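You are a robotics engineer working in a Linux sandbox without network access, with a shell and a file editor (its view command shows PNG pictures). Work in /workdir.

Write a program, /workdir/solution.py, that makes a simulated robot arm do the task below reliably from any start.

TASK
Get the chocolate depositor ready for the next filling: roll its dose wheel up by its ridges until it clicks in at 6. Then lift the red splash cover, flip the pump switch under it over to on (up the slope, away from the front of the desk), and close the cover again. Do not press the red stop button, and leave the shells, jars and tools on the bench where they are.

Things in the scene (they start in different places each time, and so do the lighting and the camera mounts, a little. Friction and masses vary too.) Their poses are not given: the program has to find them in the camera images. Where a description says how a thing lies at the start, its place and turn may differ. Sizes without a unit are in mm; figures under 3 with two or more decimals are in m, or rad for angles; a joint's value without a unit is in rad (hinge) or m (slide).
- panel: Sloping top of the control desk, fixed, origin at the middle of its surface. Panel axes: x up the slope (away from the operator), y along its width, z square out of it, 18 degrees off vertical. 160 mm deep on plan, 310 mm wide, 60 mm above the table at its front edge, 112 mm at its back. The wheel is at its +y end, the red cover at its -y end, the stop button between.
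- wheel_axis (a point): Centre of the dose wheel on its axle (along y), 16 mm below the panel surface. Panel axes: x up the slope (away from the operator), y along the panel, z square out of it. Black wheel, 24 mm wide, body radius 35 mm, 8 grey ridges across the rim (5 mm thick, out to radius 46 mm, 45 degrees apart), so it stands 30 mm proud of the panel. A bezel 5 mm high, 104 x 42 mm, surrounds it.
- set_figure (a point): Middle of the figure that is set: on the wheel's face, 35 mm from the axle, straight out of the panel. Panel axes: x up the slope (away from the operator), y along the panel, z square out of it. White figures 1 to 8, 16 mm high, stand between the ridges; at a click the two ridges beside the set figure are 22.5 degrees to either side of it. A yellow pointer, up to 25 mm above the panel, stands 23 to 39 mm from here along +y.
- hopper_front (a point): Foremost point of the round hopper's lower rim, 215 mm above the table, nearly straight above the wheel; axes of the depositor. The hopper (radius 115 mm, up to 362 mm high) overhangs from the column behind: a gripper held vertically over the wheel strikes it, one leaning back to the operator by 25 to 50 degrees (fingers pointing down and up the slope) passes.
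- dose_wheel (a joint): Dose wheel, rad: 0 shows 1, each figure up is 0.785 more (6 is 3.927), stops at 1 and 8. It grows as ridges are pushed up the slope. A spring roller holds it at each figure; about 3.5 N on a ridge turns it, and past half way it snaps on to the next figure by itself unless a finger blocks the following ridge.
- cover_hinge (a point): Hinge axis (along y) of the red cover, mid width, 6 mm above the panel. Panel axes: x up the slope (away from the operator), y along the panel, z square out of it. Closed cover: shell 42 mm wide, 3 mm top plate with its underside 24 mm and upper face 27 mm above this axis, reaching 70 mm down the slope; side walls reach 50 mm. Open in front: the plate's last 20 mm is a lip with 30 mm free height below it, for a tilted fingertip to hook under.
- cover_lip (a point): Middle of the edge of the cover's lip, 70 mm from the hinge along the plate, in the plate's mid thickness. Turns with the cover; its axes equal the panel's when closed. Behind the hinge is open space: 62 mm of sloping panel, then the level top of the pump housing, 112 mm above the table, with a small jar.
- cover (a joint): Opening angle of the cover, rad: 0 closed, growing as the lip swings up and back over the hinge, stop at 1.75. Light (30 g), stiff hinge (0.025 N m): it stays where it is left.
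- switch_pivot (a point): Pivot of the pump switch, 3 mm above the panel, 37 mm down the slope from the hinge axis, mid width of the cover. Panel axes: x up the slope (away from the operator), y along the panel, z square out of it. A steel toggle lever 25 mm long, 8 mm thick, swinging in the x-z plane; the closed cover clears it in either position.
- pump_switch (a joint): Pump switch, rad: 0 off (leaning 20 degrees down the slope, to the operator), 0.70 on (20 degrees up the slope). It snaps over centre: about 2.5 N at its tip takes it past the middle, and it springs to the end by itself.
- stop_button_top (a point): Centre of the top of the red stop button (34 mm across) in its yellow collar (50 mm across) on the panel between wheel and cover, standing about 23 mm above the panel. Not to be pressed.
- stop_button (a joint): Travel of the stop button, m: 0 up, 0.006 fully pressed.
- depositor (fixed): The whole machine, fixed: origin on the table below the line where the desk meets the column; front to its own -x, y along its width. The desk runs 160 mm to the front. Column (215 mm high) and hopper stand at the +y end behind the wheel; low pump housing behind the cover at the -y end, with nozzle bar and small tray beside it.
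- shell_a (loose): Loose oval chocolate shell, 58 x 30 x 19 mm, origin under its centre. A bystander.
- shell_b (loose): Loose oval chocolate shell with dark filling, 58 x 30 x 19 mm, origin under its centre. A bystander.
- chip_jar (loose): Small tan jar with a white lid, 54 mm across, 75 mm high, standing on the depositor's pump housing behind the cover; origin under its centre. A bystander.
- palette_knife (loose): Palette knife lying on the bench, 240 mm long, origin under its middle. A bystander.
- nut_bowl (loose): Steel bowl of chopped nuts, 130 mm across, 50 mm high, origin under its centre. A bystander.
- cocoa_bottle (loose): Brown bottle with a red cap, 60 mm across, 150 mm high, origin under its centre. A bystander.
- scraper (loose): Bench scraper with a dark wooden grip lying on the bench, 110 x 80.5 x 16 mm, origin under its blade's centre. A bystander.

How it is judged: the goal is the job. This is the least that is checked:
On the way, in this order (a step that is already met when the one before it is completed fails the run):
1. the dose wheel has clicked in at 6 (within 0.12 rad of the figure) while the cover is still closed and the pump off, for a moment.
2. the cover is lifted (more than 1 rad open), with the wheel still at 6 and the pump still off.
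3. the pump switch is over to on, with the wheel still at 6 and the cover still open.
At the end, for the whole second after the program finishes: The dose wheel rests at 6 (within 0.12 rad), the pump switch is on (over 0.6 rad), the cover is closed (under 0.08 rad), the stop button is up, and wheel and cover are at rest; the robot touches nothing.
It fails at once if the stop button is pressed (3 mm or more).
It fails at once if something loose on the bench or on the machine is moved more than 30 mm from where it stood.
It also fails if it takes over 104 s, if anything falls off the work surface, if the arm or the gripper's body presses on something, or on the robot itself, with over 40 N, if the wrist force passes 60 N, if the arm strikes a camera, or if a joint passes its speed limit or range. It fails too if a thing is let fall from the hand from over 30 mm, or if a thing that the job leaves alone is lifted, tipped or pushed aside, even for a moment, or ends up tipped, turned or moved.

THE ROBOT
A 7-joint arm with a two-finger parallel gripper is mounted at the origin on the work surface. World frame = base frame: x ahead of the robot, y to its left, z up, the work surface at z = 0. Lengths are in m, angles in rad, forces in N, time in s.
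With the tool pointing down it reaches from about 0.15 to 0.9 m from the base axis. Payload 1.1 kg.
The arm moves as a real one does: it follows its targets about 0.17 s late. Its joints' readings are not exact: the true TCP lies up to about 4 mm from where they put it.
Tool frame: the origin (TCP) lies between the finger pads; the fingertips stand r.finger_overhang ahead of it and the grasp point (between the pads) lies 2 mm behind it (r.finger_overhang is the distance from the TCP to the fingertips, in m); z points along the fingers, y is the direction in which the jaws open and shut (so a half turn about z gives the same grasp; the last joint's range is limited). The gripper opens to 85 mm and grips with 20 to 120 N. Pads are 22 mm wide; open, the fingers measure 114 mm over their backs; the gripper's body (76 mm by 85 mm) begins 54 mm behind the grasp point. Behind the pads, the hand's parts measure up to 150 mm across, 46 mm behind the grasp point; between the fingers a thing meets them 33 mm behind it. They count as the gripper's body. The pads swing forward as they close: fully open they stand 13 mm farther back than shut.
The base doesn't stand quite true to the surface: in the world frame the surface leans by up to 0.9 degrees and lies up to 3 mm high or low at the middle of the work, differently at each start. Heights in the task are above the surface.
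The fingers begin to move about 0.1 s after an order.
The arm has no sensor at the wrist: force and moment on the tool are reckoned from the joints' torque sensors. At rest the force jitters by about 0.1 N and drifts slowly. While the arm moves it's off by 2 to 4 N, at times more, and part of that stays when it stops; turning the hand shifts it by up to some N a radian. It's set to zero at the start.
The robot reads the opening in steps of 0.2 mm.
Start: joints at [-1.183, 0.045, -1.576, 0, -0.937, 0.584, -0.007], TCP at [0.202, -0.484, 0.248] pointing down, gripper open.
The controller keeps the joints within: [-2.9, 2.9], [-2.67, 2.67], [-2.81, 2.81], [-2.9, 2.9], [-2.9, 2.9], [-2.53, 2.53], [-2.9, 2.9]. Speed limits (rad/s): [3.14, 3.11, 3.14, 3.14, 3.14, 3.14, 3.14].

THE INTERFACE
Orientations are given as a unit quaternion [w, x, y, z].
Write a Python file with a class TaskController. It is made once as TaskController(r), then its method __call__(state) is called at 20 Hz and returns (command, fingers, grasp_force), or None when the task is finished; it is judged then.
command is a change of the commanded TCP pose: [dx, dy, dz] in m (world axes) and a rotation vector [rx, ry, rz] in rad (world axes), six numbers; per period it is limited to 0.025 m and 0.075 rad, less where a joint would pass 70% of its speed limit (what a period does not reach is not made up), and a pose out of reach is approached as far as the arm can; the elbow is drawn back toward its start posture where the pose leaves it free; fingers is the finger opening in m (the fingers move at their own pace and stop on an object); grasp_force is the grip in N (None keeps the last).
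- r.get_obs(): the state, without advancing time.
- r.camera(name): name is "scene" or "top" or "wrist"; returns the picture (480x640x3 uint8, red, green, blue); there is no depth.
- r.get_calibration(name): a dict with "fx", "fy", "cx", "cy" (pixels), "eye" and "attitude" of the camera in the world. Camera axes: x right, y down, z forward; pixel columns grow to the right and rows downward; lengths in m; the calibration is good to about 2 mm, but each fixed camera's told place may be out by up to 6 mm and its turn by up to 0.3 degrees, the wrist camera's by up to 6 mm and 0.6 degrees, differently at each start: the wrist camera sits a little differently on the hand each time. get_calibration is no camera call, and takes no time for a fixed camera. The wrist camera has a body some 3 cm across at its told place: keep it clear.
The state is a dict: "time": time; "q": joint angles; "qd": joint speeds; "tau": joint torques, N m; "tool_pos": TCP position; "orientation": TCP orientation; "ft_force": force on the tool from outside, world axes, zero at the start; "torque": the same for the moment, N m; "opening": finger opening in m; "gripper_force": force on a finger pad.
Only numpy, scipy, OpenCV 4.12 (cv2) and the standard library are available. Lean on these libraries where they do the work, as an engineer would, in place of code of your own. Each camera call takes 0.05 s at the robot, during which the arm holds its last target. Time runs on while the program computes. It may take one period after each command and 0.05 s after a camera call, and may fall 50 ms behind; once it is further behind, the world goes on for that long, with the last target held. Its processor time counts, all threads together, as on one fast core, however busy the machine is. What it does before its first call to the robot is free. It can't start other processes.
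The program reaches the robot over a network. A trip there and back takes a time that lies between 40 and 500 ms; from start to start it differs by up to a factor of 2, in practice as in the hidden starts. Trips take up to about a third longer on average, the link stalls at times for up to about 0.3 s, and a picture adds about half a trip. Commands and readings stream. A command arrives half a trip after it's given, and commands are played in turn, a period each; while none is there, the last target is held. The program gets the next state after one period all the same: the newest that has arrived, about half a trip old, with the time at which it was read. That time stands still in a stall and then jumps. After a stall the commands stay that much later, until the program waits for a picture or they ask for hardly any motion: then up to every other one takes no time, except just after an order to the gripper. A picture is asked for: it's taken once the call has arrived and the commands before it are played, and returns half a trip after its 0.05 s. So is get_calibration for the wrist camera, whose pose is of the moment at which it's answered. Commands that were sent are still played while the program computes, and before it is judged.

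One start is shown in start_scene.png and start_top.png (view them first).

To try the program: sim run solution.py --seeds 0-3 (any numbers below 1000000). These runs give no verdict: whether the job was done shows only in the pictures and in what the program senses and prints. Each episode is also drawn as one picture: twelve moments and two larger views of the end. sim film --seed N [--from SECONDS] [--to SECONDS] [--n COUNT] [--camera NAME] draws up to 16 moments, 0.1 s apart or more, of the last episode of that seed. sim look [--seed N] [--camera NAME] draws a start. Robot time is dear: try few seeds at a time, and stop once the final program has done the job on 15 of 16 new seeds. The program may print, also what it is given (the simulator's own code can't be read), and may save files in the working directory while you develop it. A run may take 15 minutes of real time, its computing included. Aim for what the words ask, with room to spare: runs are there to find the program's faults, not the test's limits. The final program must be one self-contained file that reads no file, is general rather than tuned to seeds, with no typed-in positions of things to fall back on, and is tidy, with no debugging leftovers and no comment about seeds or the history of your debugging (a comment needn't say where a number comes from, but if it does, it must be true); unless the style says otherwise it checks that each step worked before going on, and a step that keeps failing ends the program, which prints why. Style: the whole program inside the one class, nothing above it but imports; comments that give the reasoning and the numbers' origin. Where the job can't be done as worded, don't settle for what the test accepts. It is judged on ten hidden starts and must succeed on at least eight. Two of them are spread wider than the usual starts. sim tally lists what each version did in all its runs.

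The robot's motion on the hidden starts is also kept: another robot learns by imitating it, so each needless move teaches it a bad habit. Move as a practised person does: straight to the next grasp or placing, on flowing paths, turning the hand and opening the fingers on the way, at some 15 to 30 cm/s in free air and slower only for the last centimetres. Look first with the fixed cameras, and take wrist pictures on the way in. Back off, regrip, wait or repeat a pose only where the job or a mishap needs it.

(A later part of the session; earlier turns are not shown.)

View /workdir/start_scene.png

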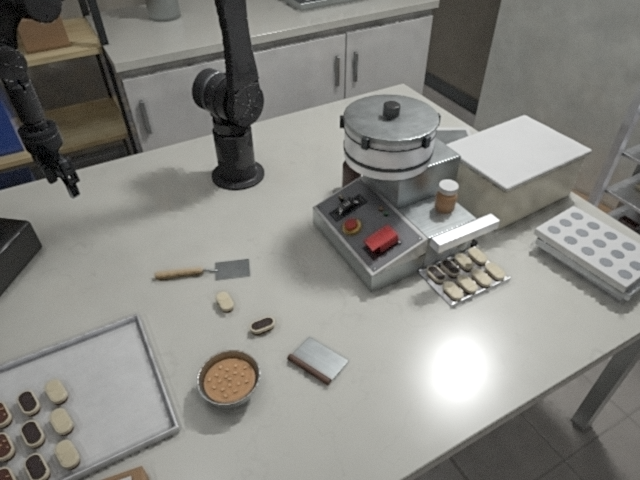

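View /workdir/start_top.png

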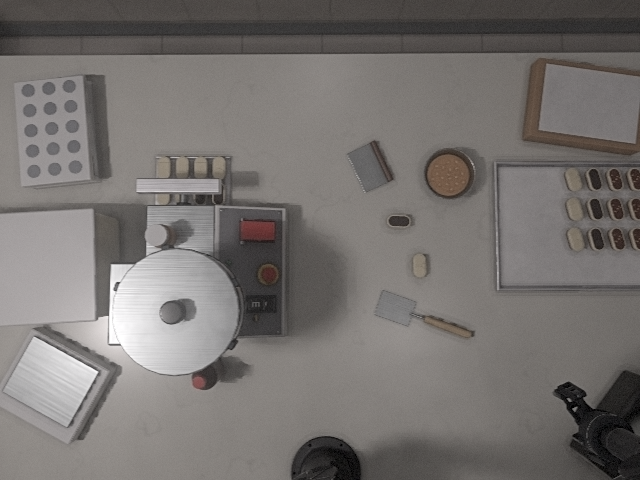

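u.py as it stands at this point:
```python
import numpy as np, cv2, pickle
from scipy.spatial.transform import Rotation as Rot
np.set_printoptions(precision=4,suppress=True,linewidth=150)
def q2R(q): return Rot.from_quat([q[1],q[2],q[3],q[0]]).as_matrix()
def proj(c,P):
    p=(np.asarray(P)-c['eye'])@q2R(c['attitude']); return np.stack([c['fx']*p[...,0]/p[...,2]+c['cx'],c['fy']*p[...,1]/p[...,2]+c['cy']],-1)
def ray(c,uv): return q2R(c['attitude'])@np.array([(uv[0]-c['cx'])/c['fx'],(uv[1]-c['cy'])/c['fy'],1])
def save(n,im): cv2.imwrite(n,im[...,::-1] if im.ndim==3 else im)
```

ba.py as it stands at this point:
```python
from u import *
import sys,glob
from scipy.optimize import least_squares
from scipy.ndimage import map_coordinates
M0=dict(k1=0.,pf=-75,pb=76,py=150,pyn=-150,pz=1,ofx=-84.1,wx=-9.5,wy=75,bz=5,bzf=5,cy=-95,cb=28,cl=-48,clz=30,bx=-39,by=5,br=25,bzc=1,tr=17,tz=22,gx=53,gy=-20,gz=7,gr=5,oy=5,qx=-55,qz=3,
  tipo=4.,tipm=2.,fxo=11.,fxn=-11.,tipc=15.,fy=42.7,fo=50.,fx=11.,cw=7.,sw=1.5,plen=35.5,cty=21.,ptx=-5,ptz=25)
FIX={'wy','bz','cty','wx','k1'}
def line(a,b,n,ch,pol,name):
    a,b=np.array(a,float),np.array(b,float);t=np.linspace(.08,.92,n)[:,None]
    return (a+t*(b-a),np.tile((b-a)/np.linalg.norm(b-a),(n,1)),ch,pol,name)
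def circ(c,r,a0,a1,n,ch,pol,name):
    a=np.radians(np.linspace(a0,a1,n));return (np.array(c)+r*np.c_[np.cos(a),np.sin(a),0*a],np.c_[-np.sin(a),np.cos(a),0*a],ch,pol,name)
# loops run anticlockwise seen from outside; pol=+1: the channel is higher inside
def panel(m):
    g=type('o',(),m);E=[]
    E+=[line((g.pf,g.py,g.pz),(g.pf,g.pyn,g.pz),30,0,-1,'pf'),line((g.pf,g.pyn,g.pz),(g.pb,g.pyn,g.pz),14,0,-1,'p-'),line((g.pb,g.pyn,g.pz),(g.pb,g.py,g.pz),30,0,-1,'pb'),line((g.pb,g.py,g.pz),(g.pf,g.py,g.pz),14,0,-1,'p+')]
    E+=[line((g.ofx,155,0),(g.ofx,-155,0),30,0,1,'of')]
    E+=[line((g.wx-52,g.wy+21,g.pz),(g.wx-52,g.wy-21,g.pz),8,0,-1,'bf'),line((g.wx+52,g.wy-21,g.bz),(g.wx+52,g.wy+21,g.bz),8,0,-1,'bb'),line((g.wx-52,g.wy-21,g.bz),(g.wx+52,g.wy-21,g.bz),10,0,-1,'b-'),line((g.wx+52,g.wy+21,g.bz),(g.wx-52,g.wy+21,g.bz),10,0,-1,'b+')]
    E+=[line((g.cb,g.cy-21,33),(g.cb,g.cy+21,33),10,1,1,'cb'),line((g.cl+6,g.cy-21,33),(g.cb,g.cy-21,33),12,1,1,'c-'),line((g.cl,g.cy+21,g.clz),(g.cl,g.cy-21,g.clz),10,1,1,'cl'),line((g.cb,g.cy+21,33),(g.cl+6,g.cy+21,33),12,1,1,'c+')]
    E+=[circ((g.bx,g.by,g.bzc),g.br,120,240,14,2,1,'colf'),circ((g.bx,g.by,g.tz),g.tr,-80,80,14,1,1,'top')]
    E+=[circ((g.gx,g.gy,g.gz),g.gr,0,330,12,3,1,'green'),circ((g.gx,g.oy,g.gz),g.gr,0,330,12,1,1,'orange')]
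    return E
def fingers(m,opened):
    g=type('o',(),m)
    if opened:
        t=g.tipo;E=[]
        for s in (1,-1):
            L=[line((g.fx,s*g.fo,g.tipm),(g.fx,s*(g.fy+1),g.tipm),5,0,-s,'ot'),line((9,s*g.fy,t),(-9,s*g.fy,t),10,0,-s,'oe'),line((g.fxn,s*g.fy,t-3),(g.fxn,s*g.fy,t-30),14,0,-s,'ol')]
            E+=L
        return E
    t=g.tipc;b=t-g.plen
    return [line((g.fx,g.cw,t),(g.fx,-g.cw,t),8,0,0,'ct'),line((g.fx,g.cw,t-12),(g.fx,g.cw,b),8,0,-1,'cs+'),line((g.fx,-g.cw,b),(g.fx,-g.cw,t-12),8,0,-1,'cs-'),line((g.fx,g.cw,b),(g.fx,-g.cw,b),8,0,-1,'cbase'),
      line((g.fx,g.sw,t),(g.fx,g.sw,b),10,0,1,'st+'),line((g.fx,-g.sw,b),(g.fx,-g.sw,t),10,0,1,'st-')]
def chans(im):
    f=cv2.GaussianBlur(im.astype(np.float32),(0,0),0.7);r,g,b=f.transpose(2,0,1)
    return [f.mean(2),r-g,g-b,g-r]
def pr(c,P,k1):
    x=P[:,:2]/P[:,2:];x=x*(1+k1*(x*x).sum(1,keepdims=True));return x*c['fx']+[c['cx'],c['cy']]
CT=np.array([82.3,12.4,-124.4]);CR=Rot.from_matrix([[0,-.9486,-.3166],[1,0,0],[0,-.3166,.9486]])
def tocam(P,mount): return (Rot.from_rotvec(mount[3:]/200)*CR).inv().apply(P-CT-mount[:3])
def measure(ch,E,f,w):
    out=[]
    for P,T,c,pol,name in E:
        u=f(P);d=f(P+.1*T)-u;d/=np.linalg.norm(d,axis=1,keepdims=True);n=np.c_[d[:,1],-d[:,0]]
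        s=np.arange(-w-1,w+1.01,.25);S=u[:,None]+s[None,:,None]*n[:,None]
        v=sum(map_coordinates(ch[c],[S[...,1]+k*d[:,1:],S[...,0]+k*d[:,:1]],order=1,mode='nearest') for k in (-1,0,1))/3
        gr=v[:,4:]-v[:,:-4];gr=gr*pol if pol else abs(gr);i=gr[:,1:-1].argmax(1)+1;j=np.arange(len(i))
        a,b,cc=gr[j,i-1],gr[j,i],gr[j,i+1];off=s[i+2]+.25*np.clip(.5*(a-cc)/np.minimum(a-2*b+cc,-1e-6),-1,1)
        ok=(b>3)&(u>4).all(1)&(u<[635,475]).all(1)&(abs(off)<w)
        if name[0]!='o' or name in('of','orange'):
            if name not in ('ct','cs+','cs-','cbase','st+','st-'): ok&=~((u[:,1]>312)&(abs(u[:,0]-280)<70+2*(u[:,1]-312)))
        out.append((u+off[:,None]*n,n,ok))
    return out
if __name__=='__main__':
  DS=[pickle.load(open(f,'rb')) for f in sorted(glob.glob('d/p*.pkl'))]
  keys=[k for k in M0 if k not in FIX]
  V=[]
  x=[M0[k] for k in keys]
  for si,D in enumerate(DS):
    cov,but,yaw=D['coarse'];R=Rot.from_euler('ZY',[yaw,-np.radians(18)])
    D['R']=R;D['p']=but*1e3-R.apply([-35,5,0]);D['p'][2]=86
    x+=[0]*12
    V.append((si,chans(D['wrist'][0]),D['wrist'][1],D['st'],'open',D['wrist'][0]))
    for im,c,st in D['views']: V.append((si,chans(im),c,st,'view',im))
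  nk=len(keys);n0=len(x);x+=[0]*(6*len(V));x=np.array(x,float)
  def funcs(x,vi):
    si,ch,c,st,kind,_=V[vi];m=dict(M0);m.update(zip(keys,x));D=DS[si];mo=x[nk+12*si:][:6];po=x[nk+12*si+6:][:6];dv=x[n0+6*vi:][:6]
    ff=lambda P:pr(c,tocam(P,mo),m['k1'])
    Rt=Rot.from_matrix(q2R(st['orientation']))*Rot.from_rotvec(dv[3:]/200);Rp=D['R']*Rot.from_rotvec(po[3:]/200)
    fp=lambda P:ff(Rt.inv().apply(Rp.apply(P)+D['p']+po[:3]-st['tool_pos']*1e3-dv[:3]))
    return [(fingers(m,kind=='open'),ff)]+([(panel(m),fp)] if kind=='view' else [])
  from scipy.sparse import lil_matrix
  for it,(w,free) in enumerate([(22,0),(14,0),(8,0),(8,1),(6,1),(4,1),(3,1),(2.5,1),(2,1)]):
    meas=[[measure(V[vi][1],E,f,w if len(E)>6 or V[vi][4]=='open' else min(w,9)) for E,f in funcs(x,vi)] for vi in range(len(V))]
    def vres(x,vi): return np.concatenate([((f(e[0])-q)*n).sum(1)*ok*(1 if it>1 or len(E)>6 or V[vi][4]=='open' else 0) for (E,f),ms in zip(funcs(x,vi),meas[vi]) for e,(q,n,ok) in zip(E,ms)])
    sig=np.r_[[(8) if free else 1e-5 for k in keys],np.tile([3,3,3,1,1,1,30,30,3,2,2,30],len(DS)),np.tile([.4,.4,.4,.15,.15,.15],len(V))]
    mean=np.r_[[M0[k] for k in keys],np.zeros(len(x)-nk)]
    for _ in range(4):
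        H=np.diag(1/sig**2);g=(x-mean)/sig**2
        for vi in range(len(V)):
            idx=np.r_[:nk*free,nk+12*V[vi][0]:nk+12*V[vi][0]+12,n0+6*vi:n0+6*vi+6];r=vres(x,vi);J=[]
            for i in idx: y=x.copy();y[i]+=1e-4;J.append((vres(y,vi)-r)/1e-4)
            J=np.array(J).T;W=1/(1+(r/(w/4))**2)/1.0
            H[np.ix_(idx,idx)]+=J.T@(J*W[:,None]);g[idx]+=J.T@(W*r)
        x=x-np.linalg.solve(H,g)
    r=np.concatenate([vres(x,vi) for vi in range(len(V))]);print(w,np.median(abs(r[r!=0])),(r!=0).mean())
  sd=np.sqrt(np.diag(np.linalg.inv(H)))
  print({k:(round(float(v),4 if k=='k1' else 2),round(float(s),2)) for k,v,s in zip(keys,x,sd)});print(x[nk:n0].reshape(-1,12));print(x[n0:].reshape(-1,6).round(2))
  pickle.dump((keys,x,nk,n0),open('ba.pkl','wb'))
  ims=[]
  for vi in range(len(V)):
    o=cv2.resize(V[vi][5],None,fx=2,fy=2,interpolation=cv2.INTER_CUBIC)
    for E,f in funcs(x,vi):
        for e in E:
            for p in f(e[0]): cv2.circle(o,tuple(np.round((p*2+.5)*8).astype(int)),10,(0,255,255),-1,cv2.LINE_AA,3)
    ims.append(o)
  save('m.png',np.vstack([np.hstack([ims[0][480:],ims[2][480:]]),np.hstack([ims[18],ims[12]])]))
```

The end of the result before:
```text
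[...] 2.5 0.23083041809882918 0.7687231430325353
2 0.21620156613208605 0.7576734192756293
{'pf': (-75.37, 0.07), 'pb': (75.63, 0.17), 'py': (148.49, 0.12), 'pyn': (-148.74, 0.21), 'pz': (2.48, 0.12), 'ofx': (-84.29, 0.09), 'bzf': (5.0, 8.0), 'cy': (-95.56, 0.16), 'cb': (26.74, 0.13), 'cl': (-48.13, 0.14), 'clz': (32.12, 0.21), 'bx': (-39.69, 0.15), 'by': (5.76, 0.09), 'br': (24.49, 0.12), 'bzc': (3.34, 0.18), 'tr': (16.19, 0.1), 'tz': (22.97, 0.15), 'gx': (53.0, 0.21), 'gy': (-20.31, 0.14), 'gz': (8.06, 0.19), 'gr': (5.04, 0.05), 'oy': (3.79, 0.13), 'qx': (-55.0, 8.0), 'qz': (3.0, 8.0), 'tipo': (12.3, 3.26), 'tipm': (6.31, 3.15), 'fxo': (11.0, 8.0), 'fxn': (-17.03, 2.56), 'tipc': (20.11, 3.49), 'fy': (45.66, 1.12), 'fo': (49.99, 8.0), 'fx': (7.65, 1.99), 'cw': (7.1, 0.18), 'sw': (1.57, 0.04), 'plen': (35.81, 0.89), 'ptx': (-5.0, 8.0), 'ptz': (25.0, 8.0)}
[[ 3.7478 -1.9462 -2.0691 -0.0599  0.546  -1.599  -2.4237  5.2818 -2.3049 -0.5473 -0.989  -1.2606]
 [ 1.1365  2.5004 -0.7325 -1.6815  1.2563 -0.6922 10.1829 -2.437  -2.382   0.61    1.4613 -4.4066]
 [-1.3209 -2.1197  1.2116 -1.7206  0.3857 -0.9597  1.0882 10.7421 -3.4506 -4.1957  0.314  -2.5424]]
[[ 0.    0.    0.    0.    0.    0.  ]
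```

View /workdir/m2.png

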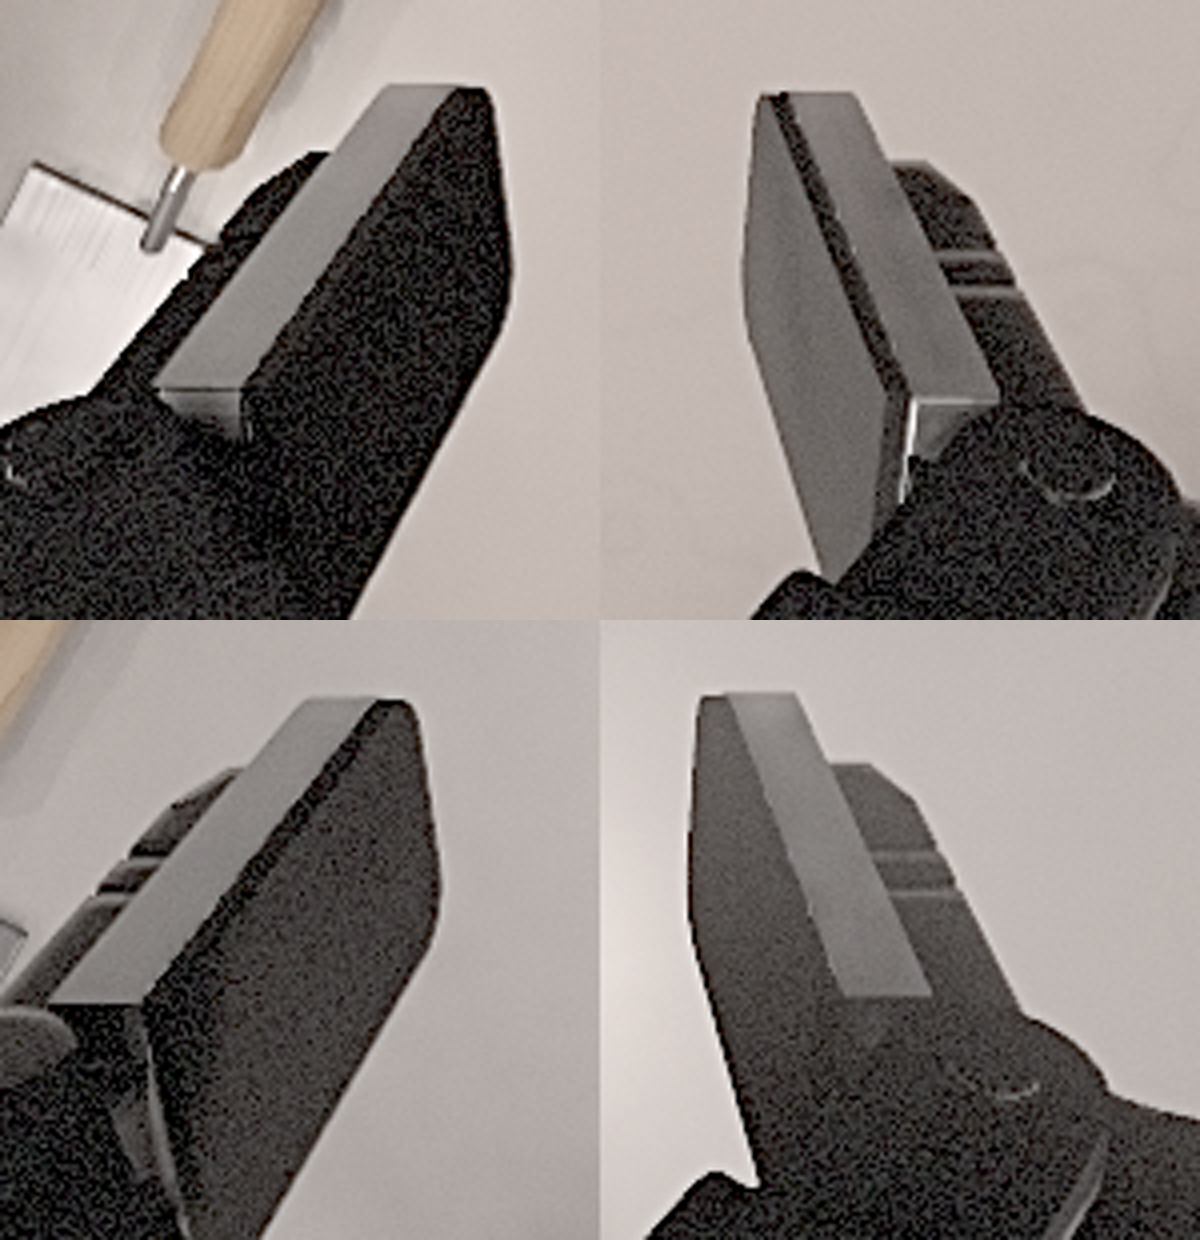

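```bash
cd /workdir; python3 - <<'E'
s=open('ba.py').read()
s=s.replace("FIX={'wy',","FIX={'fx','fxn','fo','wy',").replace("t=g.tipc;b=t-g.plen","t=g.tipc;b=-20.5")
open('ba.py','w').write(s)
E
OMP_NUM_THREADS=1 python3 ba.py | sed -n 9,13p
python3 -c "
from u import *
D=pickle.load(open('d/p7014.pkl','rb'))
for st,p,q in D['log'][130:200:2]: print(round(st['time'],2),(p*1e3).round(1),((st['tool_pos']-p)*1e3).round(2),st['ft_force'].round(1))
"
```

```bash
cd /workdir; cat > kin.py <<'E'
from u import *
import glob
from scipy.optimize import least_squares
def fk(x,Q):
    R=Rot.identity(len(Q));p=np.zeros((len(Q),3));J=[]
    for i in range(7):
        w=x[6*i:6*i+3];w=w/np.linalg.norm(w);c=x[6*i+3:6*i+6]
        J.append((p+R.apply(c),R.apply(w)))
        Ri=Rot.from_rotvec(Q[:,i:i+1]*w);p=p+R.apply(c-Ri.apply(c));R=R*Ri
    return p+R.apply(x[42:45]),R*Rot.from_rotvec(x[45:48]),J
if __name__=='__main__':
    L=[l[0] for f in glob.glob('d/p*.pkl') for l in pickle.load(open(f,'rb'))['log'][::3]]
    Q=np.array([l['q'] for l in L]);P=np.array([l['tool_pos'] for l in L]);RR=Rot.from_matrix([q2R(l['orientation']) for l in L])
    rng=np.random.default_rng(0);best=None
    def ro(x):
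        y=np.zeros(48);y[:42].reshape(7,6)[:,:3]=x[:21].reshape(7,3);y[45:]=x[21:];return y
    for t in range(30):
        s=least_squares(lambda x:(fk(ro(x),Q[::4])[1]*RR[::4].inv()).as_rotvec().ravel(),rng.normal(size=24),max_nfev=60)
        if best is None or s.cost<best.cost: best=s
        if s.cost<1e-5:break
    x=ro(best.x);print(best.cost)
    for i in range(7): x[6*i:6*i+3]/=np.linalg.norm(x[6*i:6*i+3])
    def res(x):
        p,R,_=fk(x,Q);return np.r_[(p-P).ravel(),(R*RR.inv()).as_rotvec().ravel(),1e-4*x[:42].reshape(7,6)[:,3:].ravel()]
    s=least_squares(res,x);print(s.cost,s.x[:42].reshape(7,6),s.x[42:]);np.save('kin.npy',s.x)
E
OMP_NUM_THREADS=1 python3 kin.py
```

```text
2 0.22845612627830103 0.7605893186003683
{'pf': (-75.36, 0.07), 'pb': (75.54, 0.17), 'py': (148.46, 0.12), 'pyn': (-148.57, 0.21), 'pz': (2.54, 0.12), 'ofx': (-84.26, 0.09), 'bzf': (5.0, 8.0), 'cy': (-95.45, 0.15), 'cb': (26.71, 0.13), 'cl': (-48.09, 0.14), 'clz': (32.09, 0.21), 'bx': (-39.71, 0.15), 'by': (5.8, 0.09), 'br': (24.48, 0.12), 'bzc': (3.42, 0.18), 'tr': (16.18, 0.1), 'tz': (23.03, 0.14), 'gx': (52.92, 0.21), 'gy': (-20.23, 0.13), 'gz': (8.13, 0.19), 'gr': (5.04, 0.05), 'oy': (3.85, 0.13), 'qx': (-55.0, 8.0), 'qz': (3.0, 8.0), 'tipo': (4.36, 0.19), 'tipm': (0.43, 0.17), 'fxo': (11.0, 8.0), 'tipc': (13.59, 0.16), 'fy': (42.83, 0.13), 'cw': (6.76, 0.03), 'sw': (1.5, 0.02), 'plen': (35.5, 8.0), 'ptx': (-5.0, 8.0), 'ptz': (25.0, 8.0)}
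[[ 3.3274 -2.2978 -1.5358  0.0266  0.5348 -1.2971 -1.6938  5.7174 -2.3829 -0.6094 -1.0208 -1.6046]
 [ 0.8365  2.0061 -0.2476 -1.6092  1.2056 -0.1646 11.1169 -2.2682 -2.4924  0.6379  1.3758 -4.939 ]
 [-1.4532 -2.4433  1.5348 -1.6599  0.3522 -0.5638  1.6345 11.1104 -3.5248 -4.1671  0.2523 -2.9478]]
9.39 [544.3 -72.3 143.6] [  6.75 -31.59  34.66] [-0.8 -2.  -2.8]
9.53 [543.8 -70.  141. ] [  4.89 -25.44  28.56] [-0.  -0.7 -0.4]
9.62 [543.8 -70.  141. ] [  3.74 -18.55  21.07] [ 0.  -1.7 -0.8]
9.72 [543.8 -70.  141. ] [  2.09 -10.77  12.67] [ 0.1 -1.8 -0.6]
9.82 [543.8 -70.  141. ] [ 0.5  -4.11  5.4 ] [ 0.2 -1.1 -2. ]
9.91 [543.8 -70.  141. ] [-0.11 -1.41  2.38] [-0.5 -1.3 -1.6]
10.57 [547.4 -72.  144.3] [-3.23  1.25 -2.5 ] [-0.6 -1.  -0.7]
10.68 [557.  -77.  152.6] [-12.77   6.29 -10.87] [-0.6 -1.  -0.9]
10.78 [570.  -83.9 164.1] [-25.81  13.24 -22.33] [-0.6 -1.  -0.8]
10.88 [584.2 -91.4 176.5] [-39.88  20.9  -34.7 ] [-0.5 -1.4 -0.6]
10.98 [597.3 -98.2 188. ] [-50.9   28.51 -44.14] [-0.3 -0.3 -2.2]
11.08 [ 606.8 -103.3  196.3] [-53.64  30.48 -46.15] [ 0.5 -0.4 -2.4]
11.16 [ 610.5 -105.2  199.6] [-48.56  27.79 -42.02] [-0.6 -1.  -2.3]
11.26 [ 610.5 -105.2  199.6] [-35.21  20.7  -30.46] [-1.3 -0.6 -3.4]
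11.35 [ 610.5 -105.2  199.6] [-23.67  14.5  -20.17] [-0.7 -0.4 -2. ]
11.47 [ 610.5 -105.2  199.6] [-12.7    8.6  -10.39] [-0.2 -1.5 -3.3]
11.57 [ 610.5 -105.2  199.6] [-5.52  4.75 -3.98] [-0.8 -0.8 -1.2]
12.22 [ 614.7 -104.2  197.8] [-4.07 -1.37  2.39] [-0.3 -1.1 -2.7]
12.33 [ 625.7 -101.4  192.9] [-15.08  -4.18   7.31] [ 0.  -1.2 -2.7]
12.44 [641.5 -97.4 185.9] [-30.88  -8.18  14.33] [-0.2 -1.2 -2.6]
12.53 [660.  -92.8 177.7] [-48.59 -13.12  23.27] [-1.   0.1 -2.7]
12.63 [679.  -88.  169.3] [-62.87 -18.56  32.83] [-0.3 -1.6 -2.5]
12.74 [696.4 -83.7 161.6] [-70.07 -20.78  36.49] [-1.1 -1.4 -1.9]
12.82 [710.1 -80.2 155.6] [-72.31 -21.58  37.2 ] [-0.7 -0.7 -1.3]
12.93 [718.  -78.2 152.1] [-62.09 -19.24  32.72] [-0.1 -1.1 -1.9]
12.99 [719.  -78.  151.6] [-52.36 -16.97  28.4 ] [-1.7 -0.4 -1.7]
13.12 [719.  -78.  151.6] [-29.79 -11.42  17.68] [ 0.  -3.3 -0.7]
13.22 [719.  -78.  151.6] [-13.68  -7.14   9.26] [ 0.2 -2.5 -1.2]
13.33 [719.  -78.  151.6] [-3.61 -4.12  3.13] [-0.   0.  -3.3]
13.43 [719.1 -77.8 151.9] [-0.56 -3.02  0.81] [ 0.7 -1.3 -2. ]
14.11 [719.5 -76.7 154.1] [-0.   -1.86 -1.24] [ 0.1  0.1 -1.5]
14.22 [720.2 -74.7 158. ] [-0.76 -3.86 -5.3 ] [ 0.1  0.3 -1.3]
14.32 [721.2 -71.9 163.4] [ -1.72  -6.56 -10.66] [-0.   0.1 -1.5]
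14.41 [722.4 -68.6 169.7] [ -2.56  -8.85 -17.09] [ 0.5 -1.2 -1.3]
14.52 [723.7 -65.1 176.6] [ -4.8  -10.91 -25.72] [-1.2 -0.  -2.2]
```

```text
1.0837020067783423e-20
1.6342817640338757e-08 [[-0.     -0.      4.0973  0.      0.      0.    ]
 [-0.      1.0907  0.      0.      0.      0.2726]
 [-0.     -1.7173 -0.      0.     -0.      0.6689]
 [ 0.      0.      0.8087  0.      0.012  -0.    ]
 [ 0.     -1.7004  0.      0.      0.      1.1058]
 [-0.      0.5207  0.     -0.     -0.      1.2345]
 [-0.     -0.      1.3174 -0.      0.0039  0.    ]] [-0.      0.0039  1.5257 -0.     -0.      3.1416]
```

```bash
cd /workdir; mkdir -p looks; for s in $(seq 10 39); do for c in top scene wrist; do f=$(sim look --seed $s --camera $c | awk '{print $2}'); mv $f looks/${c}_$s.png; done; done; python3 -c "
import cv2,numpy as np
im=[cv2.imread(f'looks/top_{i}.png')[60:400,120:480] for i in range(10,40)]
cv2.imwrite('m.png',np.vstack([np.hstack(im[i:i+6]) for i in range(0,30,6)]))
im=[cv2.imread(f'looks/scene_{i}.png')[140:380,220:480] for i in range(10,40)]
cv2.imwrite('m2.png',np.vstack([np.hstack(im[i:i+6]) for i in range(0,30,6)]))"
```

```bash
cd /workdir; cat > lag.py <<'E'
from u import *
from scipy import signal
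from scipy.optimize import least_squares
for n in ('6743','6840','7014'):
  L=pickle.load(open(f'd/p{n}.pkl','rb'))['log']
  t=np.array([l[0]['time'] for l in L]);P=np.array([l[0]['tool_pos'] for l in L]);C=np.array([l[1] for l in L])
  cuts=np.r_[0,np.where(np.diff(t)>.35)[0]+1,len(t)]
  for a,b in list(zip(cuts,cuts[1:]))[2:5]:
    if b-a<15: continue
    tt=np.arange(0,4,.005)
    def res(x):
        u=np.stack([np.interp(tt,np.arange(b-a+1)*.05,np.r_[C[a-1,k],C[a:b,k]])-C[a-1,k] for k in range(3)],1)
        y=u
        for tau in x[1:]:
            al=np.exp(-.005/tau);y=signal.lfilter([1-al],[1,-al],y,axis=0)
        return 1e3*(np.stack([np.interp(t[a:b]-t[a]-x[0],tt,y[:,k]) for k in range(3)],1)+P[a]-P[a:b]).ravel()
    s=least_squares(res,[.2,.08,.03],bounds=([0,.001,.001],1));print(n,s.x,s.fun.std())
E
python3 lag.py
```

View /workdir/m.png

View /workdir/m2.png

```text
6743 [0.3244 0.022  0.022 ] 0.7821562471471566
6743 [0.2605 0.0576 0.0576] 1.2993296361017606
6743 [0.3092 0.0351 0.0351] 0.35753968312119866
6840 [0.39   0.062  0.0013] 0.7396802098676442
6840 [0.3209 0.0518 0.0518] 1.1541242524706494
6840 [0.4052 0.0261 0.0261] 0.295823258315749
7014 [0.3552 0.0166 0.0166] 0.7117246944300023
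7014 [0.3134 0.0463 0.0444] 1.4289114830154412
7014 [0.2653 0.0487 0.0487] 0.4408870143565962
```

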